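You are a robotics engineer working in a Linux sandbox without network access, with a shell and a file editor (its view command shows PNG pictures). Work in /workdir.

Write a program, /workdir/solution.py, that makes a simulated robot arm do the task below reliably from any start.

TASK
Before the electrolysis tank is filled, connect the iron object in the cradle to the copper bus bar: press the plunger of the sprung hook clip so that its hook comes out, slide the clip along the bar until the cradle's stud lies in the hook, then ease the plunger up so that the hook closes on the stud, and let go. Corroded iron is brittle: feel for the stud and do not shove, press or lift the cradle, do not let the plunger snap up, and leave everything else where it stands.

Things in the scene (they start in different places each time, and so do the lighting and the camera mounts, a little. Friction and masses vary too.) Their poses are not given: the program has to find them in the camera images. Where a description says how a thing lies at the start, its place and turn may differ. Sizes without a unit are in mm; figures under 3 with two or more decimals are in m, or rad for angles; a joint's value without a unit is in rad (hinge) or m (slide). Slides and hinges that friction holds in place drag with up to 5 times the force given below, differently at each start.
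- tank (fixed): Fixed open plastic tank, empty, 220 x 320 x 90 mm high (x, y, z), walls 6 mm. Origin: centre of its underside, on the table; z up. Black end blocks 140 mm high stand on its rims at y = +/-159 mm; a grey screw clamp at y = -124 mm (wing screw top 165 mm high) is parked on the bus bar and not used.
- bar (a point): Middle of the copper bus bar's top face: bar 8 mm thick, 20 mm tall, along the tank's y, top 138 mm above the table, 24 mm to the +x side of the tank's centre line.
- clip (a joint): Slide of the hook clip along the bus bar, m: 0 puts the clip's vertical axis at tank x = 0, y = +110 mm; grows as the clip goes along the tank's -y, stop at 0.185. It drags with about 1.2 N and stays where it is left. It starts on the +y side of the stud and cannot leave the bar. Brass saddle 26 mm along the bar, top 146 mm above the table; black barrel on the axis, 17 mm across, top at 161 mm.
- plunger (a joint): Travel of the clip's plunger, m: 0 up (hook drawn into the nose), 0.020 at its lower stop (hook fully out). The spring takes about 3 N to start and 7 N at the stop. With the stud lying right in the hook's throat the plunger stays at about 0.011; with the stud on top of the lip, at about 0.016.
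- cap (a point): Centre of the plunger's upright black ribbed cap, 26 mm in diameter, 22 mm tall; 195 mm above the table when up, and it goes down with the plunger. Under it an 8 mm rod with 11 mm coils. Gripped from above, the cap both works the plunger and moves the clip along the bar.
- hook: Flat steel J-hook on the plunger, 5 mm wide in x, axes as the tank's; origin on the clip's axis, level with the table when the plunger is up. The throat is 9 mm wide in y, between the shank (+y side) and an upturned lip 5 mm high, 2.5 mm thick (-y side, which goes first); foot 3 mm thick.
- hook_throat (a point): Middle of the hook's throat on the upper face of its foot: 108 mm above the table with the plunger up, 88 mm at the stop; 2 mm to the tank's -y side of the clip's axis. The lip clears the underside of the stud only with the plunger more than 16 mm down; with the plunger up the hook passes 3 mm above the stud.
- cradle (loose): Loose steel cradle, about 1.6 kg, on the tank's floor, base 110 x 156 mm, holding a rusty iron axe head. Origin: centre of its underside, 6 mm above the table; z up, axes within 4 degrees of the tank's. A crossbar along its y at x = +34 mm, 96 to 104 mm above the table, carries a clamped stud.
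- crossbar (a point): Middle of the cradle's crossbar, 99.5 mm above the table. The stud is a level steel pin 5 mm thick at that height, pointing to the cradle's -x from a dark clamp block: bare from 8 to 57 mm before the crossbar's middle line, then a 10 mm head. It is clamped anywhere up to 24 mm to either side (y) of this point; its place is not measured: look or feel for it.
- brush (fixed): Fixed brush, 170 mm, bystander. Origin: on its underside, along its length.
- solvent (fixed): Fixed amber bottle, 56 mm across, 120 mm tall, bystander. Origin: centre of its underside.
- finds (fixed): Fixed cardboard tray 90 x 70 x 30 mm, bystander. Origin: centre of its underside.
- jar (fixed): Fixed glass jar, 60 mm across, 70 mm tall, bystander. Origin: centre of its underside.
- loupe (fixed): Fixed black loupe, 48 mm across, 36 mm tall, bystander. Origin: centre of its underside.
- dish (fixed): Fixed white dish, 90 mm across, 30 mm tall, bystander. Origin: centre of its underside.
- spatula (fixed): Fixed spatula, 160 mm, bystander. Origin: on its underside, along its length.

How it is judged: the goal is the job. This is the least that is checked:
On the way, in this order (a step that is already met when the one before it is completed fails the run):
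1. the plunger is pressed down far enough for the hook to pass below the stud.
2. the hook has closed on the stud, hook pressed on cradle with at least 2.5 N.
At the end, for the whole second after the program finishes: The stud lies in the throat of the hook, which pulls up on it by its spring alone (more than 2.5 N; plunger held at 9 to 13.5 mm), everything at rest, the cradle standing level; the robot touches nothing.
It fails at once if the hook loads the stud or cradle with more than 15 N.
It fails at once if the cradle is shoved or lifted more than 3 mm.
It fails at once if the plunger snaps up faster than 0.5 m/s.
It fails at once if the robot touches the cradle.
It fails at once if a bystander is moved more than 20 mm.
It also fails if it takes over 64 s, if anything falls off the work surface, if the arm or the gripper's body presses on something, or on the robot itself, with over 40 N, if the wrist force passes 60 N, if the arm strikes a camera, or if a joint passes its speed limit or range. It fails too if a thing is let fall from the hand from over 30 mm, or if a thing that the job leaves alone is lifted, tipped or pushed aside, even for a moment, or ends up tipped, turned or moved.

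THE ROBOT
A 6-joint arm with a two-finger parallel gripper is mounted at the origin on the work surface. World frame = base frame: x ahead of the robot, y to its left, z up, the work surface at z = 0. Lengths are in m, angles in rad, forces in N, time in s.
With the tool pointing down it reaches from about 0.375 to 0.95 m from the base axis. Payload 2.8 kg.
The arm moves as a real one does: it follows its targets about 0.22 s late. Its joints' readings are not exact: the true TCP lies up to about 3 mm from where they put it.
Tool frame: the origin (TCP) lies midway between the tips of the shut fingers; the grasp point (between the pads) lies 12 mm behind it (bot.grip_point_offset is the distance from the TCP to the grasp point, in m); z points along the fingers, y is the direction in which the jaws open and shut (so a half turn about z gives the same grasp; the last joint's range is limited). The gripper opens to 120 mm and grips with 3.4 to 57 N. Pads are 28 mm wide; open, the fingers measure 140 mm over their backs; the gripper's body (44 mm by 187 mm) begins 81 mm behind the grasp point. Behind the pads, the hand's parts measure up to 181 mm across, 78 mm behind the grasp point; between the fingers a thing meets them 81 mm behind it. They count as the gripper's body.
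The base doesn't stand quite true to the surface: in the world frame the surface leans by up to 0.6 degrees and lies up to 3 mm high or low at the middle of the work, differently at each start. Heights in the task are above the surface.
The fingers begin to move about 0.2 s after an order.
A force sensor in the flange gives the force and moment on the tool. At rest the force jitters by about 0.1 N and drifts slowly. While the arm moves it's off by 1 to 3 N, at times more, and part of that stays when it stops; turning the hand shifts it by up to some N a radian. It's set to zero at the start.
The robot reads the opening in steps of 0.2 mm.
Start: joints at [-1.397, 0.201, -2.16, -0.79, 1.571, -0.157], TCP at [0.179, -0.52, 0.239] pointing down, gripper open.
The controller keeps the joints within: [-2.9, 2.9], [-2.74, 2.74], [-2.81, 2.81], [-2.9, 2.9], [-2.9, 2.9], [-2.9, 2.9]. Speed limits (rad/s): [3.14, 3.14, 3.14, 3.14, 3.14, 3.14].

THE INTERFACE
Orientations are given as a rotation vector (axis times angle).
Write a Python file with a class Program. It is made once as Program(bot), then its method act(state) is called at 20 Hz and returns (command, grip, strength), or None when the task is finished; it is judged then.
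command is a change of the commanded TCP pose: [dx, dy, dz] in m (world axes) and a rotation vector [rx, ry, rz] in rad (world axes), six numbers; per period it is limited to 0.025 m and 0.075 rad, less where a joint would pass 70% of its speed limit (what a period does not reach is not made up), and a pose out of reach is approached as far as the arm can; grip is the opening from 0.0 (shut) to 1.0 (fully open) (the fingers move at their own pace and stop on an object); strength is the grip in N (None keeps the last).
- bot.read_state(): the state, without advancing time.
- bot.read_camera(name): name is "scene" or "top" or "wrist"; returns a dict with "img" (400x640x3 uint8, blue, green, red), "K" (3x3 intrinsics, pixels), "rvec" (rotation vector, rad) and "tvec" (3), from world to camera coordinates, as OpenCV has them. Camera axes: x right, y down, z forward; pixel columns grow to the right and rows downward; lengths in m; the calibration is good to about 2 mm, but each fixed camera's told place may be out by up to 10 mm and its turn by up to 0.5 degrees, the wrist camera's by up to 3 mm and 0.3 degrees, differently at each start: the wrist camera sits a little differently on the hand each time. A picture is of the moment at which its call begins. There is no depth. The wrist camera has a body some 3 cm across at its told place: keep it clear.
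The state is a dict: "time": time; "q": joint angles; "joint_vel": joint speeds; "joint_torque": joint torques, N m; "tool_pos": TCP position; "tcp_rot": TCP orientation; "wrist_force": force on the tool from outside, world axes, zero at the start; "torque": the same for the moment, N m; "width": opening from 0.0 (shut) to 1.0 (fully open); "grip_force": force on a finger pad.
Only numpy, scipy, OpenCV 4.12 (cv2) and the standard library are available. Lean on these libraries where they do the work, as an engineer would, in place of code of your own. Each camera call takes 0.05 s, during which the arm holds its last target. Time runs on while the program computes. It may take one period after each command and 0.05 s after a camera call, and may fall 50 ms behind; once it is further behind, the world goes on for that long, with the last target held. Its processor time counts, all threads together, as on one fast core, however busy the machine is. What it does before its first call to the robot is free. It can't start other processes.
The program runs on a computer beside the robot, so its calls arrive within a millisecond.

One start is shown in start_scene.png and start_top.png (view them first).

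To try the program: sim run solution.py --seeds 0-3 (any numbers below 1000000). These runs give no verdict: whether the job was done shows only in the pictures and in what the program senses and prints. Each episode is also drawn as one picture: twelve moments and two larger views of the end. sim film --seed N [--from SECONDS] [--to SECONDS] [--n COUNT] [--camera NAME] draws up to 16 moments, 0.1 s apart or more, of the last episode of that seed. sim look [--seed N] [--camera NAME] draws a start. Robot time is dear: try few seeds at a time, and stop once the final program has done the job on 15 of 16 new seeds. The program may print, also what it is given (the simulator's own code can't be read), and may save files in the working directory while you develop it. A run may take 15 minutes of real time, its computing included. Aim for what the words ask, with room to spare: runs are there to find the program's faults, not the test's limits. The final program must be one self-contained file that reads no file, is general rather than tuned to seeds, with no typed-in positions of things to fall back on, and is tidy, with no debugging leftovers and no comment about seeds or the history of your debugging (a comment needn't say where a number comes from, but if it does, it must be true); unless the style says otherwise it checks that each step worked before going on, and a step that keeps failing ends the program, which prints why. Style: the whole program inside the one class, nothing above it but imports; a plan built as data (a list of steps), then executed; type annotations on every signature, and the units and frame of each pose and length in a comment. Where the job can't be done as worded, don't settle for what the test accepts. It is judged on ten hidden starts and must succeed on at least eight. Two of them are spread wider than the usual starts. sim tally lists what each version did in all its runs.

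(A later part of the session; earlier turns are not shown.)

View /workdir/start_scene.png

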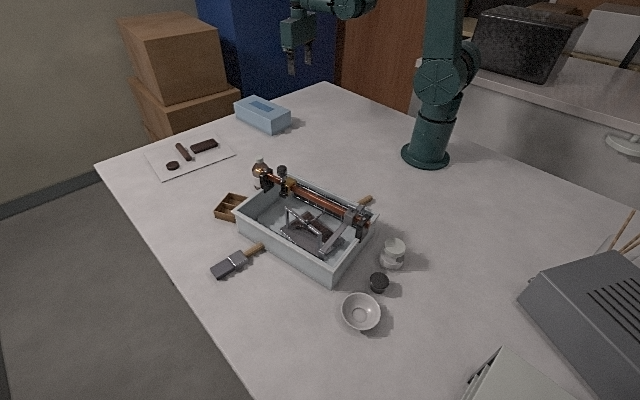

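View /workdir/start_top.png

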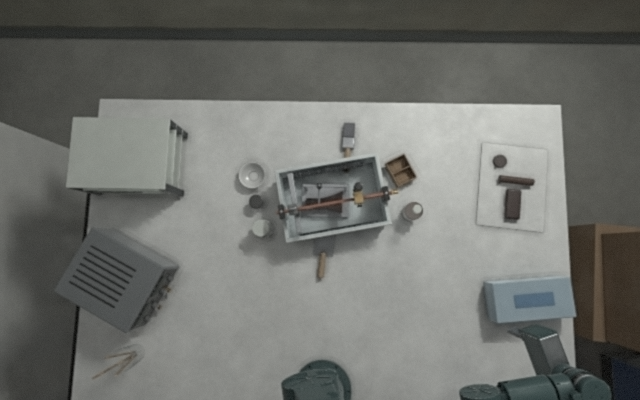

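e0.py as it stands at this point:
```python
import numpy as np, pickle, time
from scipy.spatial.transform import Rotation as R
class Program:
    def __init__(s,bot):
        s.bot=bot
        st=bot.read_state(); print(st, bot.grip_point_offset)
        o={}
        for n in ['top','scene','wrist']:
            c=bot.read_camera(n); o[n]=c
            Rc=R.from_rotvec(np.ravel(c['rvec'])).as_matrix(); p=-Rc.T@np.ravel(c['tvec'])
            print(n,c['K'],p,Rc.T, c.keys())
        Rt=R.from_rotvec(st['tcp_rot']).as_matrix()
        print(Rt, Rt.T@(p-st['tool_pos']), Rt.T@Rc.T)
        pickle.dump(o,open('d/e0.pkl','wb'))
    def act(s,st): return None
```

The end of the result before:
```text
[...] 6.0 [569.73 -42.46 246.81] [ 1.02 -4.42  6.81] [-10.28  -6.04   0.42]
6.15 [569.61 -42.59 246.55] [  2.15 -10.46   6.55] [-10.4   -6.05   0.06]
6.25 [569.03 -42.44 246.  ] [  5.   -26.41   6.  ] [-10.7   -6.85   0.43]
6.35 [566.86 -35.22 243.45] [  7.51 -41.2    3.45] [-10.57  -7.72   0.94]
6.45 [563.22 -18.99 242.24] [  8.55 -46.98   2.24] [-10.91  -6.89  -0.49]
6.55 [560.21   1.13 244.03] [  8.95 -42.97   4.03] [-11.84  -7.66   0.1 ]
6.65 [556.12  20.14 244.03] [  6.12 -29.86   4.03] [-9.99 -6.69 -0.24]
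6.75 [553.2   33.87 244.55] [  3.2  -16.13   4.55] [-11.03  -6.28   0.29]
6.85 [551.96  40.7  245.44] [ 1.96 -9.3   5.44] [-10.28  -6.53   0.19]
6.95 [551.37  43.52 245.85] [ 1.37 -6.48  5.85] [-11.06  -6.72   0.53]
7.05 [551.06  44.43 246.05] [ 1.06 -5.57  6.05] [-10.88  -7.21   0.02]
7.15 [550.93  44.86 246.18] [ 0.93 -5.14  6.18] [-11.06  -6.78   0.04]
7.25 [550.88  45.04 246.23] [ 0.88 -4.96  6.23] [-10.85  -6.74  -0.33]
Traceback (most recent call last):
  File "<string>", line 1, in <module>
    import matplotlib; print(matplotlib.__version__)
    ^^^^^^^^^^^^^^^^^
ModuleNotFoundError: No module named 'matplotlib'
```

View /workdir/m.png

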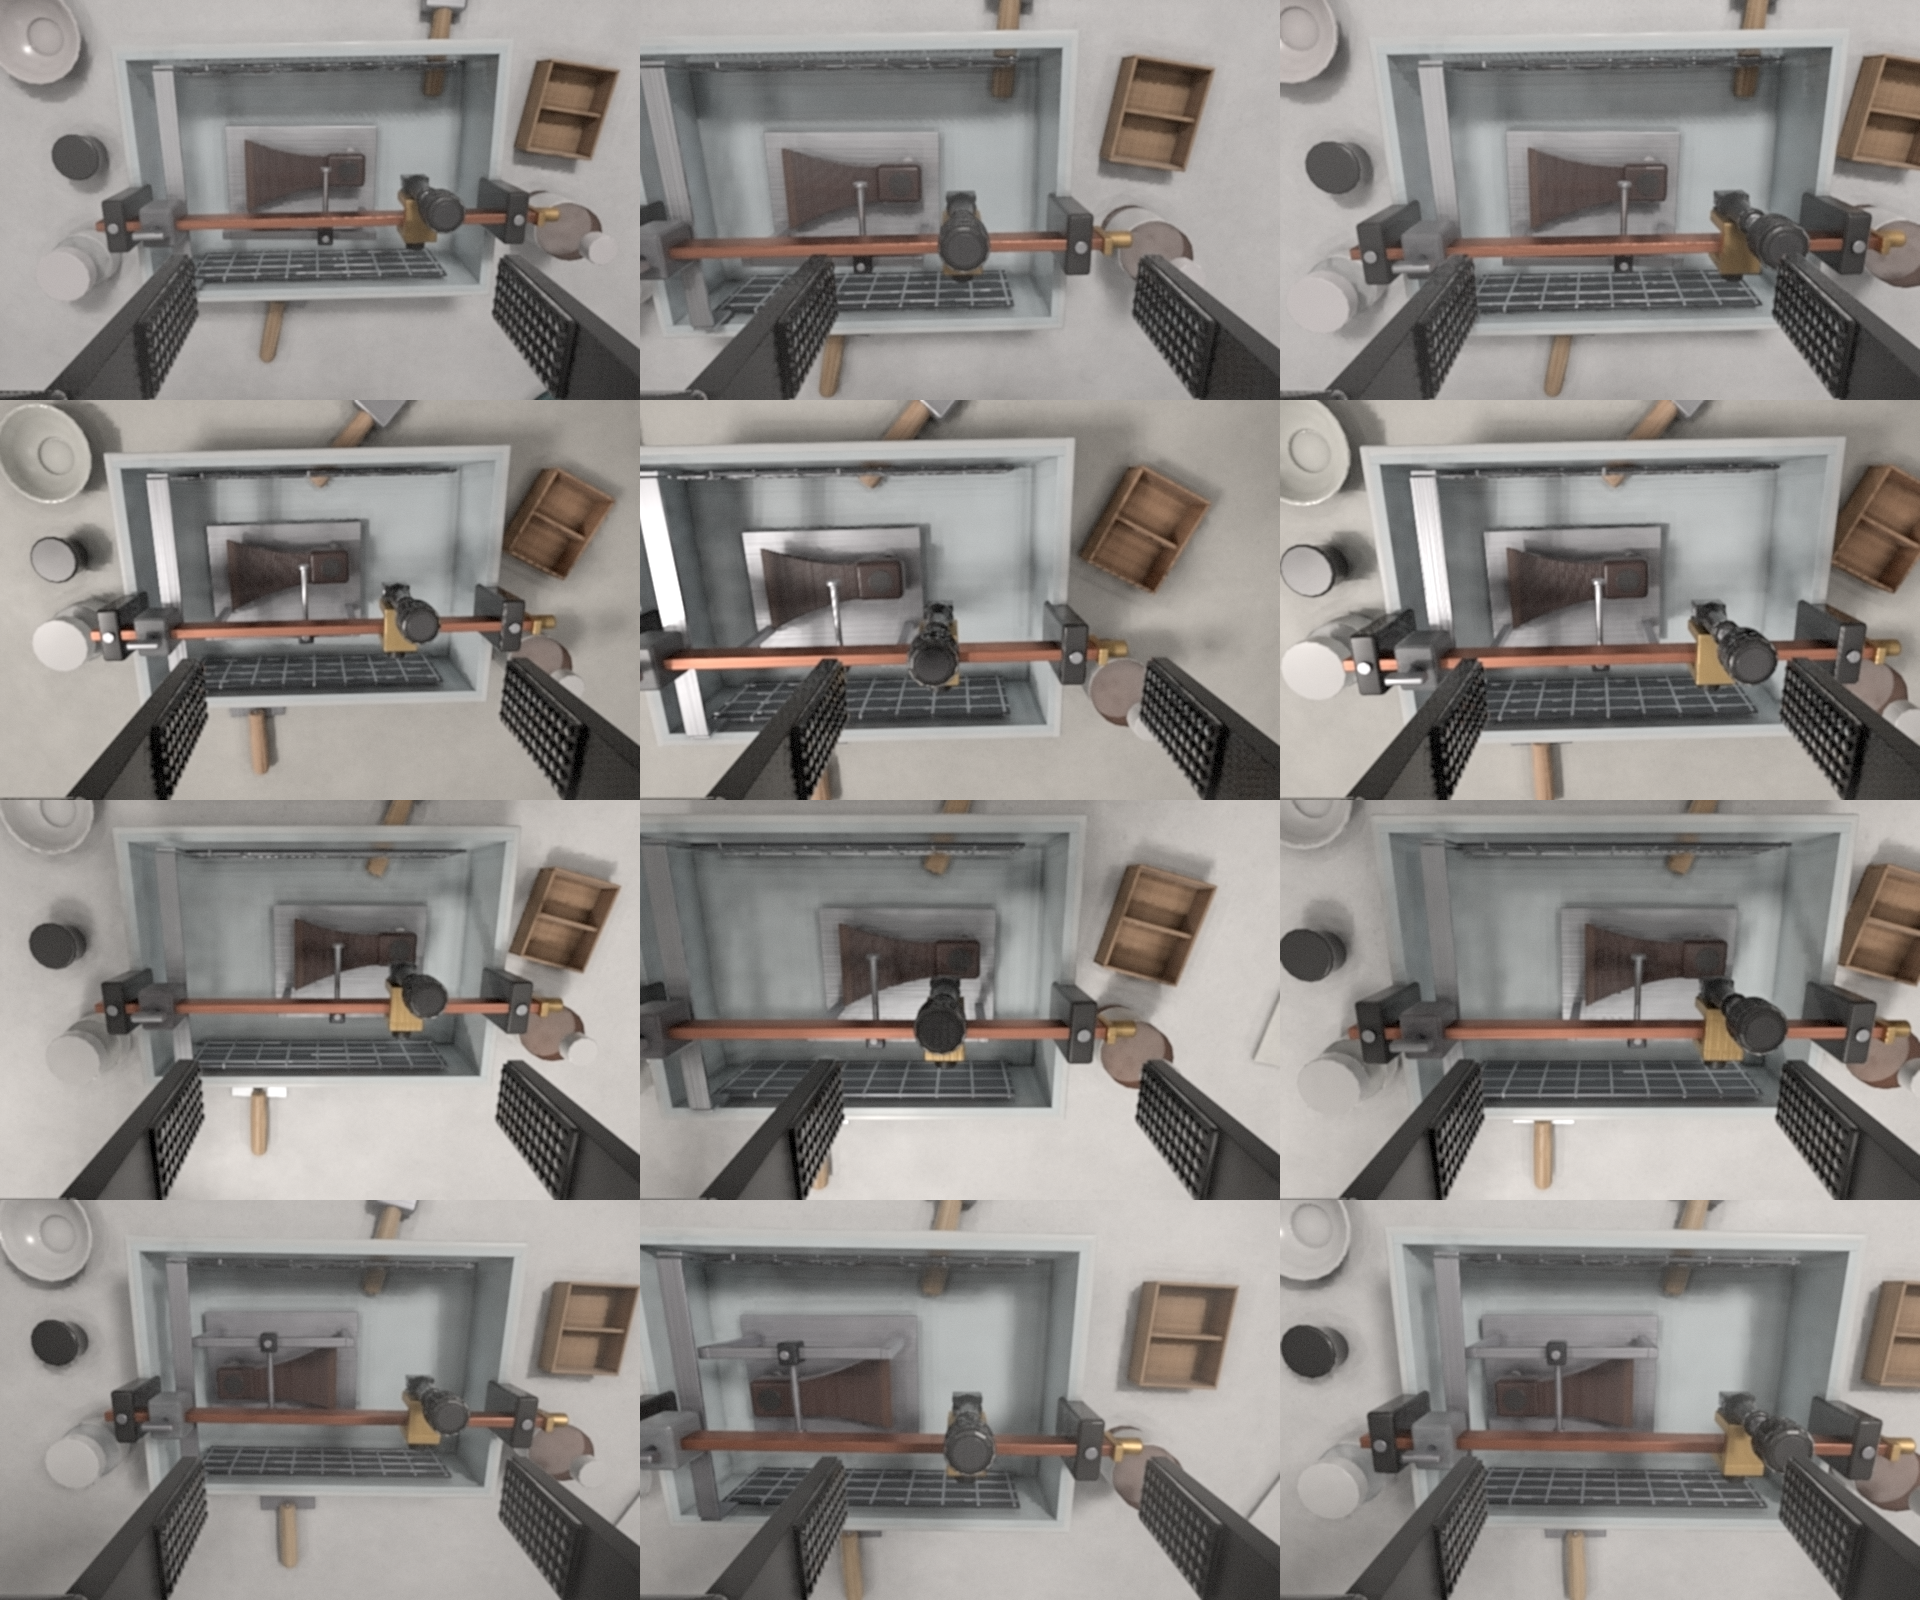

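```bash
cd /workdir; cat > solution.py <<'E'
from typing import Any, Callable, Generator, Optional

import cv2
import numpy as np
from scipy.ndimage import gaussian_filter1d, uniform_filter1d
from scipy.spatial.transform import Rotation


class Program:
    """Hooks the sprung clip on the bus bar onto the cradle's stud."""

    Command = tuple[np.ndarray, float, float]
    Motion = Generator[Command, None, Any]

    class Failure(Exception):
        """A step's check did not pass."""

    PERIOD = 0.05
    MAX_OPENING = 0.120
    BAR_X = 0.024
    BAR_TOP_Z = 0.138
    BAR_MID_Z = 0.128
    RIM_Z = 0.090
    SADDLE_Z = 0.146
    CAP_Z = 0.195
    CAP_TOP_Z = 0.206
    CAP_RADIUS = 0.013
    STUD_Z = 0.0995

    def __init__(self, bot: Any) -> None:
        self.bot = bot
        self.state = bot.read_state()
        self.opening = 1.0
        self.strength = 30.0
        self.origin = np.zeros(3)
        self.axes = Rotation.identity()
        self.camera_shift = 0.0
        self.force_zero = np.zeros(3)
        self.plan = [
            ("find the tank", self.find_tank, 3),
            ("calibrate", self.calibrate_camera, 3),
            ("survey", self.survey_tank, 3),
            ("stud", self.measure_stud, 3),
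            ("cap", self.measure_cap, 3),
            ("grip", self.grip_cap, 2),
            ("experiment", self.experiment, 1),
        ]
        self.runner = self.execute()

    def act(self, state: dict) -> Optional[Command]:
        self.state = state
        return next(self.runner, None)

    def execute(self) -> Motion:
        for name, step, tries in self.plan:
            for attempt in range(tries):
                try:
                    yield from step(attempt)
                    break
                except self.Failure as failure:
                    print(f"{name}, try {attempt + 1} of {tries}: {failure}")
            else:
                print(f"Giving up: could not {name}.")
                return

    def require(self, condition: bool, problem: str) -> None:
        if not condition:
            raise self.Failure(problem)

    # ---- steps
    def find_tank(self, attempt: int) -> Motion:
        yield from self.wait(0.1)
        picture = self.bot.read_camera("top")
        cell, half = 0.004, 52
        xs, ys = np.arange(0.15, 1.05, cell), np.arange(-0.6, 0.6, cell)
        top = self.rectify(picture, xs, ys, self.BAR_TOP_Z)
        copper = np.clip(top[..., 2] - top[..., 1], 0.0, 0.3)
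        dark = -top.mean(axis=2)
        light = self.rectify(picture, xs, ys, self.RIM_Z).mean(axis=2)
        u, v = np.meshgrid(*[np.arange(-half, half + 1) * cell] * 2, indexing="ij")

        def box(x: np.ndarray, y: np.ndarray, half_x: float, half_y: float) -> np.ndarray:
            return np.clip((half_x - abs(x)) / cell + 0.5, 0, 1) * np.clip((half_y - abs(y)) / cell + 0.5, 0, 1)

        def contrast(image: np.ndarray, part: np.ndarray, whole: np.ndarray) -> np.ndarray:
            kernel = part / part.sum() - (whole - part) / (whole - part).sum()
            return np.maximum(cv2.matchTemplate(image, kernel.astype(np.float32), cv2.TM_CCORR), 0)

        fits = []
        for yaw in np.radians(np.arange(0, 360, 3)):
            x, y = u * np.cos(yaw) + v * np.sin(yaw), v * np.cos(yaw) - u * np.sin(yaw)
            bar_x, block_y, outline = x - self.BAR_X, abs(y) - 0.159, box(x, y, 0.114, 0.164)
            score = (contrast(copper, box(bar_x, y, 0.005, 0.15), box(bar_x, y, 0.016, 0.15))
                     * contrast(dark, box(bar_x, block_y, 0.014, 0.008), box(bar_x, block_y, 0.026, 0.018))
                     * contrast(light, outline - box(x, y, 0.104, 0.154), outline - box(x, y, 0.094, 0.144)))
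            _, best, _, (j, i) = cv2.minMaxLoc(score)
            fits.append((np.cbrt(best), xs[i + half], ys[j + half], yaw))
        score, x, y, yaw = max(fits)
        self.require(score > 0.08, f"nothing looks like the tank (score {score:.2f})")
        self.origin, self.axes = np.array([x, y, 0.0]), Rotation.from_rotvec([0, 0, yaw])
        print("tank", score, x, y, np.degrees(yaw))

    def calibrate_camera(self, attempt: int) -> Motion:
        yield from self.wait(0.1)
        picture = self.bot.read_camera("wrist")
        self.camera_shift = self.finger_shift(picture)
        print("shift", self.camera_shift, self.camera_in_tool(picture))

    def camera_in_tool(self, picture: dict) -> np.ndarray:
        place = -Rotation.from_rotvec(np.ravel(picture["rvec"])).inv().apply(np.ravel(picture["tvec"]))
        return Rotation.from_rotvec(self.state["tcp_rot"]).inv().apply(place - self.state["tool_pos"])

    def finger_shift(self, picture: dict) -> float:
        grey = cv2.GaussianBlur(cv2.cvtColor(picture["img"], cv2.COLOR_BGR2GRAY), (0, 0), 1.0)
        dark = grey < 0.5 * np.median(grey)
        self.mount = self.camera_in_tool(picture)
        centre = picture["K"][0, 2]
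        split = int(centre)
        shifts = []
        for row in dark[len(dark) // 2:]:
            left, right = np.flatnonzero(row[:split]), np.flatnonzero(row[split:])
            if len(left) > 10 and len(right) > 10:
                a, b = left[-1] + 0.5, right[0] + split - 0.5
                shifts.append((b - a, ((a + b) / 2 - centre) / (b - a) * self.state["width"] * self.MAX_OPENING))
        shifts = np.array(sorted(shifts)[:40])[:, 1]
        print("fingers", np.percentile(shifts, [10, 50, 90]))
        return float(np.median(shifts) + self.mount[1])

    def survey_tank(self, attempt: int) -> Motion:
        if attempt == 0:
            yield from self.move(self.position() + [0, 0, 0.06], turn=False, settle=False)
        picture = yield from self.look_from(np.array([-0.05 - 0.02 * attempt, 0.0, 0.45]))
        self.fit_bar(picture)
        self.clip_y = self.find_saddle(picture)
        self.stud_y = self.find_stud(picture, -0.095, self.clip_y - 0.012)

    def measure_stud(self, attempt: int) -> Motion:
        picture = yield from self.look_from(np.array([-0.02 - 0.015 * attempt, self.stud_y, 0.40]))
        self.stud_y = self.find_stud(picture, self.stud_y - 0.01, self.stud_y + 0.01)

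    def measure_cap(self, attempt: int) -> Motion:
        picture = yield from self.look_from(np.array([-0.01 - 0.015 * attempt, self.clip_y, 0.40]))
        self.cap = self.find_cap(picture)

    def grip_cap(self, attempt: int) -> Motion:
        self.opening = 0.05 / self.MAX_OPENING
        yield from self.move(self.cap + [0, 0, 0.04])
        yield from self.move(self.cap + [0, 0, -0.009])
        yield from self.wait(0.3)
        self.force_zero = self.force() + self.force_zero
        self.opening, self.strength = 0.0, 8.0
        yield from self.wait(1.0)
        self.strength = 30.0
        yield from self.wait(0.6)
        print("width", self.state["width"] * 120, self.position(), self.cap, self.force())

    def experiment(self, attempt: int) -> Motion:
        z0 = self.position()[2]
        self.bot.read_camera("wrist")
        for _ in range(30):
            yield self.command(np.array([0, 0, -0.0005]))
        while self.force()[2] < 10 and z0 - self.position()[2] < 0.026:
            yield self.command(np.array([0, 0, -0.000125]))
        yield from self.wait(0.8)
        self.bot.read_camera("wrist")
        base = []
        while self.position()[1] > self.stud_y - 0.003:
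            f = self.force()
            gap = self.position()[1] - self.stud_y
            v = np.clip((gap - 0.010) * 1.5, 0.003, 0.025)
            if gap < 0.010:
                base.append(f[1])
                if len(base) > 8 and f[1] > np.median(base) + 2.5:
                    break
            yield self.command(np.array([f[0] * 0.0001, -v, (f[2] - 9.5) * 0.0001]) * self.PERIOD)
        print("contact", self.state["time"], self.position()[1] - self.stud_y)
        for _ in range(10):
            yield self.command(np.array([0, 0.00025, 0]))
        yield from self.wait(0.8)
        self.bot.read_camera("wrist")
        while self.force()[2] > 1.5 and z0 - self.position()[2] > 0.007:
            yield self.command(np.array([0, 0, 0.00015]))
        yield from self.wait(0.8)
        print("depth", z0 - self.position()[2], self.force())
        self.strength = 3.4
        yield from self.wait(0.8)
        self.opening = 0.05 / self.MAX_OPENING
        yield from self.wait(0.8)
        self.bot.read_camera("wrist")
        yield from self.move(self.position() + [0, 0, 0.06])
        self.bot.read_camera("wrist")

    # ---- vision
    def rectify(self, picture: dict, xs: np.ndarray, ys: np.ndarray, z: float) -> np.ndarray:
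        plane = np.column_stack([self.axes.apply([xs[1] - xs[0], 0, 0]), self.axes.apply([0, ys[1] - ys[0], 0]),
                                 self.origin + self.axes.apply([xs[0], ys[0], z])])[:, [1, 0, 2]]
        view = cv2.Rodrigues(np.asarray(picture["rvec"], float))[0] @ plane
        view[:, 2] += np.ravel(picture["tvec"])
        image = np.log(picture["img"].astype(np.float32) + 8)
        return cv2.warpPerspective(image, picture["K"] @ view, (len(ys), len(xs)),
                                   flags=cv2.INTER_LINEAR | cv2.WARP_INVERSE_MAP, borderMode=cv2.BORDER_REPLICATE)

    def fit_bar(self, picture: dict) -> None:
        cell = 0.0005
        xs, ys = np.arange(-0.02, 0.07, cell), np.arange(-0.105, 0.14, 0.001)
        image = self.rectify(picture, xs, ys, self.BAR_MID_Z)
        copper = np.exp(image[..., 2]) - np.exp(image[..., 1])
        copper = cv2.GaussianBlur(copper, (0, 0), 1.5)
        level = np.median(copper.max(axis=0))
        points = []
        for y, column in zip(ys, copper.T):
            inside = xs[column > 0.55 * level]
            if len(inside) > 2 and 0.005 < np.ptp(inside) < 0.018:
                points.append((inside.mean(), y))
        self.require(len(points) > 80, "the bus bar is not in sight")
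        points = np.array(points, np.float32)
        dx, dy, x, y = cv2.fitLine(points * 1000, cv2.DIST_HUBER, 0.3, 0.001, 0.0001).ravel()
        slope = dx / dy
        offset = (x - slope * y) / 1000
        scatter = np.median(abs(points[:, 0] - offset - slope * points[:, 1]))
        print("bar", len(points), level, np.degrees(slope), offset, scatter)
        self.require(scatter < 0.001, "the bus bar does not look straight")
        self.origin = self.origin + self.axes.apply([offset - self.BAR_X, 0, 0])
        self.axes = self.axes * Rotation.from_rotvec([0, 0, -np.arctan(slope)])

    def find_saddle(self, picture: dict) -> float:
        xs, ys = np.arange(0.020, 0.032, 0.001), np.arange(-0.06, 0.15, 0.001)
        image = self.rectify(picture, xs, ys, self.SADDLE_Z)
        brass = (2 * image[..., 1] - image[..., 0] - image[..., 2]).mean(axis=0)
        score = uniform_filter1d(brass, 26) - np.median(brass)
        print("saddle", ys[score.argmax()], score.max())
        self.require(score.max() > 0.1, "the brass saddle is not in sight")
        return float(ys[score.argmax()])

    def find_stud(self, picture: dict, low: float, high: float) -> float:
        cell = 0.00025
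        xs, ys = np.arange(-0.018, 0.012, 0.001), np.arange(low - 0.015, high + 0.015, cell)
        image = self.rectify(picture, xs, ys, self.STUD_Z)
        steel = gaussian_filter1d(image[..., 0] - image[..., 2], 2, axis=1)
        steel = np.minimum(steel, 0)
        side = round(0.005 / cell)
        band = uniform_filter1d(steel, side - 3, axis=1)
        ridge = band - np.maximum(np.roll(band, side, axis=1), np.roll(band, -side, axis=1))
        fits = []
        for slope in np.arange(-0.3, 0.301, 0.01):
            score = np.mean([np.interp(ys + slope * x, ys, row) for x, row in zip(xs, ridge)], axis=0)
            score[(ys < low) | (ys > high)] = 0
            fits.append((score.max(), ys[score.argmax()], slope))
        score, y, slope = max(fits)
        print("stud", score, y, slope)
        self.require(score > 0.03, "the stud is not in sight")
        return float(y)

    def find_cap(self, picture: dict) -> np.ndarray:
        cell, half = 0.0004, 36
        steps = np.arange(-66, 67) * cell
        grey = self.rectify(picture, steps, self.clip_y + steps, self.CAP_TOP_Z).mean(axis=2)
        grey = cv2.GaussianBlur(grey, (0, 0), 1.2)
        gx, gy = np.gradient(grey)
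        weight = 1 / (gx ** 2 + gy ** 2 + 0.06 ** 2)
        u, v = np.meshgrid(*[np.arange(-half, half + 1) * cell] * 2, indexing="ij")
        ring = np.exp(-0.5 * ((np.hypot(u, v) - self.CAP_RADIUS) / 0.0005) ** 2)
        angle = 2 * np.arctan2(v, u)
        score = sum(cv2.matchTemplate(edge * weight, (ring * normal / ring.sum()).astype(np.float32), cv2.TM_CCORR)
                    for edge, normal in ((gx ** 2 - gy ** 2, np.cos(angle)), (2 * gx * gy, np.sin(angle))))
        _, best, _, (j, i) = cv2.minMaxLoc(score)
        print("cap", best, steps[i + half], self.clip_y + steps[j + half])
        self.require(best > 0.2, "the cap is not in sight")
        return np.array([steps[i + half], self.clip_y + steps[j + half], self.CAP_Z])

    # ---- motion
    def position(self) -> np.ndarray:
        return self.axes.inv().apply(self.state["tool_pos"] - self.origin)

    def force(self) -> np.ndarray:
        return self.axes.inv().apply(self.state["wrist_force"]) - self.force_zero

    def command(self, shift: np.ndarray, turn: np.ndarray = np.zeros(3)) -> Command:
        return np.r_[self.axes.apply(shift), turn], self.opening, self.strength

    def wait(self, seconds: float) -> Motion:
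        for _ in range(round(seconds / self.PERIOD)):
            yield self.command(np.zeros(3))

    def move(self, goal: np.ndarray, turn: bool = True, settle: bool = True) -> Motion:
        hand = self.axes * Rotation.from_rotvec([0, np.pi, 0])
        for _ in range(3):
            shift = goal - self.position()
            rotation = (hand * Rotation.from_rotvec(self.state["tcp_rot"]).inv()).as_rotvec() * turn
            distance, angle = np.linalg.norm(shift), np.linalg.norm(rotation)
            if distance < 0.001 and angle < 0.004:
                return
            seconds = max(distance / 0.25, angle / 0.8, 3.0 * np.sqrt(distance), 0.15)
            phases = np.linspace(0, np.pi, int(seconds / self.PERIOD) + 1)
            for share in np.diff(-np.cos(phases) / 2):
                yield self.command(share * shift, share * rotation)
            yield from self.wait(0.6)
            if not settle:
                return

    def look_from(self, place: np.ndarray) -> Motion:
        yield from self.move(place - self.mount * [-1, 1, -1], settle=False)
        picture = dict(self.bot.read_camera("wrist"))
        picture["tvec"] = np.ravel(picture["tvec"]) + [self.camera_shift, 0, 0]
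        return picture
E
cat > mk.sh <<'E'
#!/bin/bash
# builds dev.py = solution + logging
sed 's/^class Program:/class Base:/' solution.py > dev.py
cat >> dev.py <<'X'

import pickle
class Spy:
    def __init__(s,bot): s.b=bot; s.pics=[]; s.grip_point_offset=bot.grip_point_offset
    def read_state(s): return s.b.read_state()
    def read_camera(s,n):
        c=s.b.read_camera(n); p=s.p; s.pics.append((n,c,p.state,p.origin.copy(),p.axes,p.camera_shift)); return c
class Program(Base):
    def __init__(s,bot):
        sp=Spy(bot); sp.p=s; s.log=[]; super().__init__(sp)
    def act(s,st):
        c=super().act(st)
        s.log.append((st,s.position(),s.force(),None if c is None else (s.axes.inv().apply(c[0][:3]),c[1],c[2])))
        if c is None:
            import os
            n=len([f for f in os.listdir('d') if f.startswith('r_')])
            f='d/r_%03d_%d.pkl'%(n,s.origin[0]*1e4); print(f)
            pickle.dump((s.bot.pics,s.log,{k:v for k,v in s.__dict__.items() if isinstance(v,(float,np.ndarray))}),open(f,'wb'))
        return c
X
E
chmod +x mk.sh; ./mk.sh
cat > t0.py <<'E'
import pickle,glob,numpy as np
from solution import *
class B:
    def read_state(s): return {}
for f in sorted(glob.glob('d/v_*')):
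    b,p,l=pickle.load(open(f,'rb')); P=Program(B()); print(f)
    P.origin=np.array([b[1],b[2],0]); P.axes=Rotation.from_rotvec([0,0,b[3]])
    P.fit_bar(p[0]); P.fit_bar(p[2]); P.clip_y=P.find_saddle(p[0]); P.find_stud(p[0],-.095,P.clip_y-.012);P.find_stud(p[2],-.095,P.clip_y-.012); P.find_cap(p[1]);P.find_cap(p[0])
P.state=dict(tool_pos=np.array([ 0.17778083, -0.51521039,  0.23178059]),tcp_rot=np.array([-2.54741226,  1.81852157,  0.01846431]),width=1.0)
print(P.finger_shift(pickle.load(open('d/e0.pkl','rb'))['wrist']))
E
python3 t0.py
```

```text
d/v_502_135.pkl
bar 197 45.78171 -1.1091402 0.023919545 0.0002978486
bar 186 48.414997 0.11608354 0.023852069 0.00044124492
saddle 0.08200000000000013 0.13193634
stud 0.03763165845225255 0.008750000000000105 -0.04999999999999977
stud 0.027188328603903456 0.009250000000000105 -0.01999999999999974
Traceback (most recent call last):
  File "/workdir/t0.py", line 8, in <module>
    P.fit_bar(p[0]); P.fit_bar(p[2]); P.clip_y=P.find_saddle(p[0]); P.find_stud(p[0],-.095,P.clip_y-.012);P.find_stud(p[2],-.095,P.clip_y-.012); P.find_cap(p[1]);P.find_cap(p[0])
                                                                                                          ~~~~~~~~~~~^^^^^^^^^^^^^^^^^^^^^^^^^^
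  File "/workdir/solution.py", line 251, in find_stud
    self.require(score > 0.03, "the stud is not in sight")
    ~~~~~~~~~~~~^^^^^^^^^^^^^^^^^^^^^^^^^^^^^^^^^^^^^^^^^^
  File "/workdir/solution.py", line 68, in require
    raise self.Failure(problem)
solution.Program.Failure: the stud is not in sight
```

```bash
cd /workdir; cat > t1.py <<'E'
import pickle,glob,numpy as np
from solution import *
class B:
    def read_state(s): return {}
rows=[]
for f in sorted(glob.glob('d/v_*')):
    b,p,l=pickle.load(open(f,'rb')); P=Program(B()); print(f)
    P.origin=np.array([b[1],b[2],0]); P.axes=Rotation.from_rotvec([0,0,b[3]])
    P.fit_bar(p[0]); 
    im=P.rectify(p[2],np.arange(-.05,.03,.00025),np.arange(-.1,.08,.00025),P.STUD_Z)
    ch=np.clip((im[...,2]-im[...,0])*600+80,0,255)
    rows.append(np.hstack([np.exp(im)*1.3-8,np.dstack([ch]*3)]))
cv2.imwrite('m.png',np.vstack(rows))
E
python3 t1.py
```

View /workdir/m.png

```text
d/v_502_135.pkl
bar 197 45.78171 -1.1091402 0.023919545 0.0002978486
d/v_550_192.pkl
bar 203 53.51595 -1.4500897 0.034947045 0.00016405585
d/v_578_186.pkl
bar 216 54.753098 -0.00016142004 0.015774988 2.5121208e-05
d/v_626_201.pkl
bar 199 36.352627 0.96591866 0.025281537 0.0002102349
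[ WARN:0@4.907] global loadsave.cpp:1063 imwrite_ Unsupported depth image for selected encoder is fallbacked to CV_8U.
```

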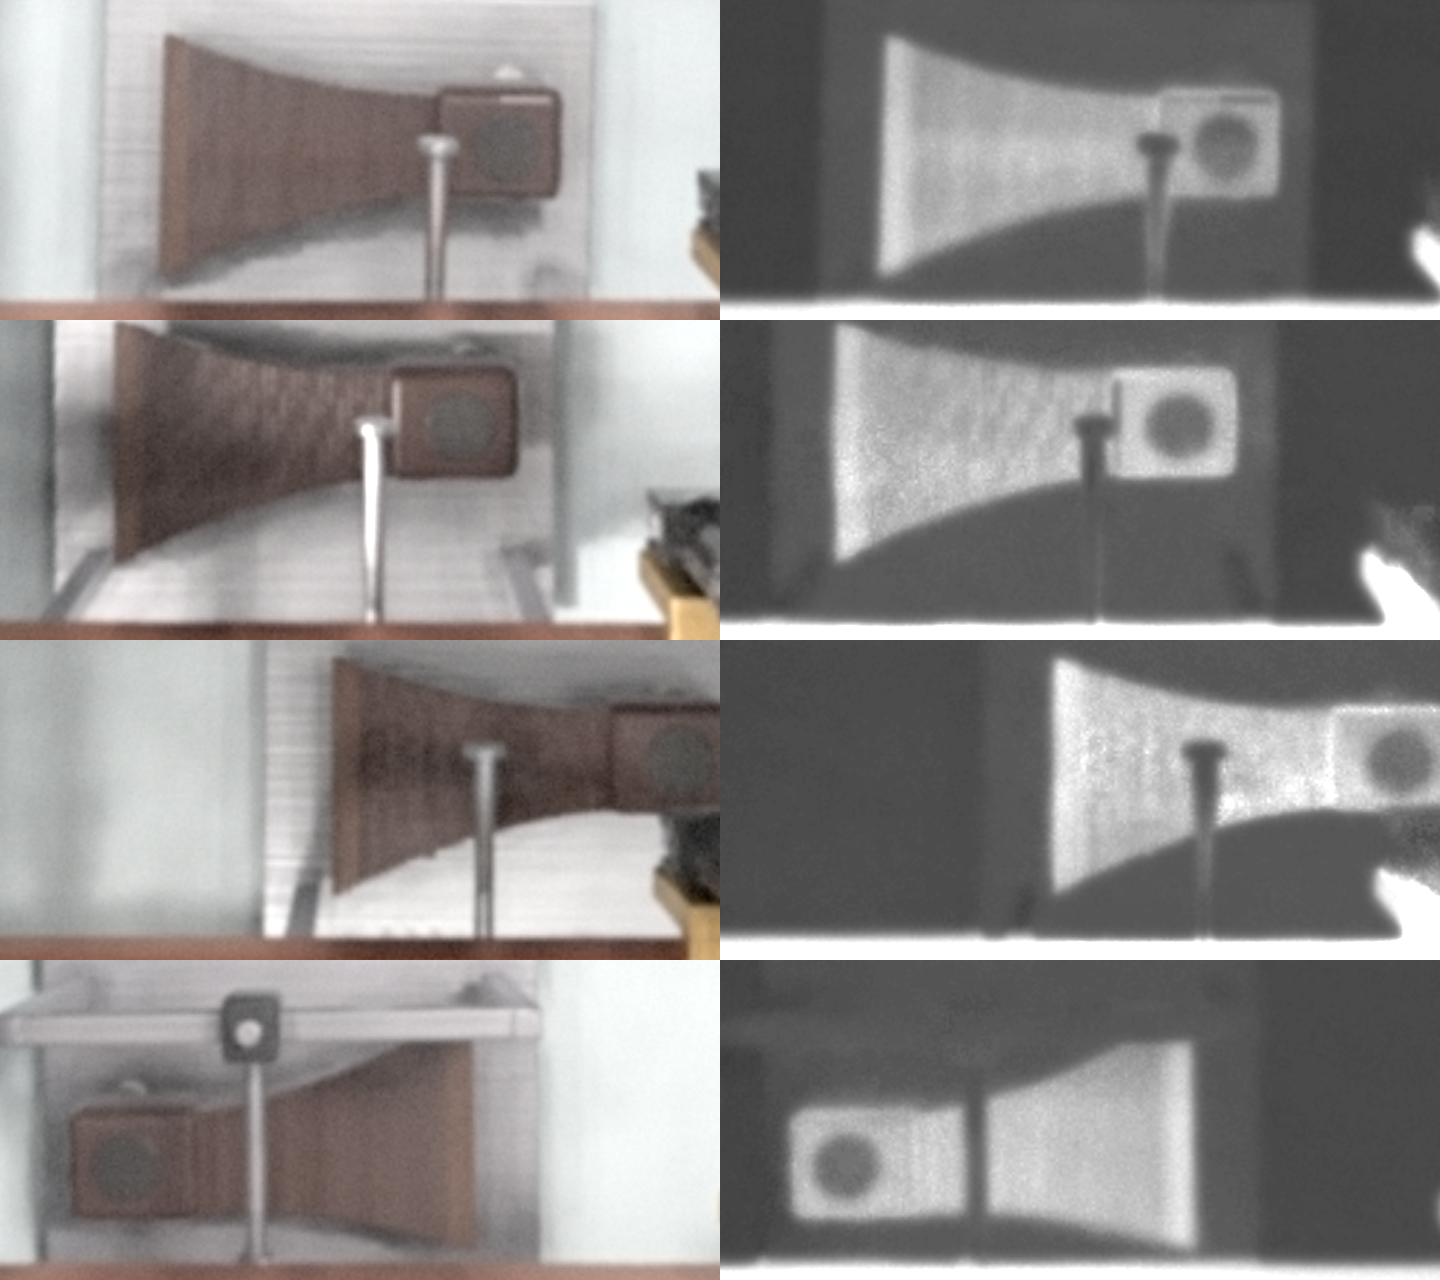

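```bash
cd /workdir; sed -i 's/\[-0.05 - 0.02 \* attempt, 0.0, 0.45\]/[-0.015 - 0.02 * attempt, 0.0, 0.45]/; s/\[-0.02 - 0.015 \* attempt, self.stud_y/[-0.005 - 0.015 * attempt, self.stud_y/; s/score > 0.03/score > 0.02/' solution.py; python3 t0.py; ./mk.sh; sim run dev.py --seeds 0
cat > plot.py <<'E'
import pickle,sys,glob,numpy as np,cv2
def plot(f,t0=None):
    pics,log,v=pickle.load(open(f,'rb'))
    t=np.array([l[0]['time'] for l in log]);P=np.array([l[1] for l in log])*1000;F=np.array([l[2] for l in log])
    C=np.cumsum([l[3][0] if l[3] else np.zeros(3) for l in log],0)*1000
    i0=next(i for i,l in enumerate(log) if l[3] and l[3][1]==0)-4
    C+=P[i0]-C[i0]
    t,P,F,C=t[i0:],P[i0:],F[i0:],C[i0:]
    panels=[('F',F),('P-C',P-C),('z,x',np.c_[P[:,0]-P[0,0],(P[:,1]-v['stud_y']*1000).clip(-20,12),P[:,2]-P[0,2]])]
    W,H=1700,330;out=[]
    for n,D in panels:
        im=np.full((H,W,3),255,np.uint8);lo,hi=D.min()-.3,D.max()+.3
        X=(40+(t-t[0])/(t[-1]-t[0])*(W-50));Y=lambda y:H-10-(y-lo)/(hi-lo)*(H-20)
        for g in range(int(np.ceil(lo)),int(hi)+1,1 if hi-lo<20 else 2):
            cv2.line(im,(40,int(Y(g))),(W,int(Y(g))),(225,)*3 if g else (120,)*3);cv2.putText(im,str(g),(2,int(Y(g))+4),0,.4,(0,0,0))
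        for s in range(int(t[0])+1,int(t[-1])+1):
            x=int(np.interp(s,t,X));cv2.line(im,(x,0),(x,H),(225,)*3);cv2.putText(im,str(s),(x,H-2),0,.4,(0,0,0))
        for k,c in enumerate([(0,0,255),(0,150,0),(255,0,0)]): cv2.polylines(im,[np.c_[X,Y(D[:,k])].astype(np.int32)],False,c,1,cv2.LINE_AA)
        cv2.putText(im,n+' '+f,(50,15),0,.5,(0,0,0));out.append(im)
    return np.vstack(out)
fs=sorted(glob.glob('d/r_*'))
cv2.imwrite('m.png',np.vstack([plot(fs[int(a)]) for a in sys.argv[1:]]))
pics=pickle.load(open(fs[int(sys.argv[-1])],'rb'))[0]
ims=[p[1]['img'] for p in pics][1:]
while len(ims)%3: ims.append(ims[0]*0)
cv2.imwrite('m2.png',np.vstack([np.hstack(ims[i:i+3]) for i in range(0,len(ims),3)]))
E
python3 plot.py -1
```

View /workdir/m.png

View /workdir/m2.png

```text
d/v_502_135.pkl
bar 197 45.78171 -1.1091402 0.023919545 0.0002978486
bar 186 48.414997 0.11608354 0.023852069 0.00044124492
saddle 0.08200000000000013 0.13193634
stud 0.03763165845225255 0.008750000000000105 -0.04999999999999977
stud 0.027188328603903456 0.009250000000000105 -0.01999999999999974
cap 0.4024374485015869 -0.0048000000000000004 0.08320000000000013
cap 0.28259652853012085 -0.006 0.07880000000000013
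d/v_550_192.pkl
bar 203 53.51595 -1.4500897 0.034947045 0.00016405585
bar 178 55.413197 0.017257385 0.024461916 0.00043751847
saddle 0.06700000000000012 0.13244082
stud 0.03638173782452941 -0.00849999999999991 -0.0799999999999998
stud 0.034239949328203984 -0.003749999999999906 0.18000000000000044
cap 0.2747863531112671 -0.0028 0.06860000000000012
cap 0.42935049533843994 -0.0036000000000000003 0.06940000000000011
d/v_578_186.pkl
bar 216 54.753098 -0.00016142004 0.015774988 2.5121208e-05
bar 189 57.227306 0.017564742 0.024476288 5.3141484e-05
saddle 0.07200000000000012 0.16349089
stud 0.05951487598940729 0.021250000000000116 2.7755575615628914e-16
stud 0.05403355145826936 0.019000000000000114 -0.14999999999999986
cap 0.4127535820007324 -0.0048000000000000004 0.07280000000000011
cap 0.48206910490989685 -0.0044 0.07080000000000011
d/v_626_201.pkl
bar 199 36.352627 0.96591866 0.025281537 0.0002102349
bar 189 39.864548 0.029394632 0.02404328 0.00022724141
saddle 0.08700000000000013 0.15089548
stud 0.09076157384117445 -0.036499999999999935 0.04000000000000031
stud 0.11249734766657156 -0.036249999999999935 0.010000000000000286
cap 0.2792048454284668 -0.002 0.08740000000000013
cap 0.25126099586486816 -0.0048000000000000004 0.08420000000000014
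fingers [0.01362565 0.01403376 0.01425045]
0.0023995880050792055
seed 0: ran (34.8 s, 0.3 s of it while the program computed)
  peaks (forces smoothed over 0.04 s; joint_speed as a share of its limit): {'wrist_N': 32.24, 'joint_speed': 0.29}
  printed:
    tank 0.19807195041858813 0.5500000000000004 0.0520000000000006 192.00000000000003
    fingers [0.01363813 0.01404661 0.01429781]
    shift 0.002390974682775821 [ 0.07941313 -0.01165564 -0.16169503]
    bar 206 52.41129 -1.2955704 0.033576846 8.041071e-05
    saddle 0.06900000000000012 0.265029
    stud 0.07627199034392834 -0.00799999999999991 -0.01999999999999974
    stud 0.08866450699667133 -0.007499999999999889 2.7755575615628914e-16
    cap 0.5166414380073547 -0.0016 0.06900000000000012
    width 25.449033977348435 [-0.00177959  0.0691712   0.18597552] [-0.0016  0.069   0.195 ] [-0.5402919   2.09389408 -1.63018612]
    contact 24.15 0.0012428051927807736
    depth 0.010473520343272008 [-14.03773576   8.86820254  -1.96046059]
    d/r_000_5406.pkl
seed 0 drawn, picture: /workdir/pics/film_6_0.png
1 run
```

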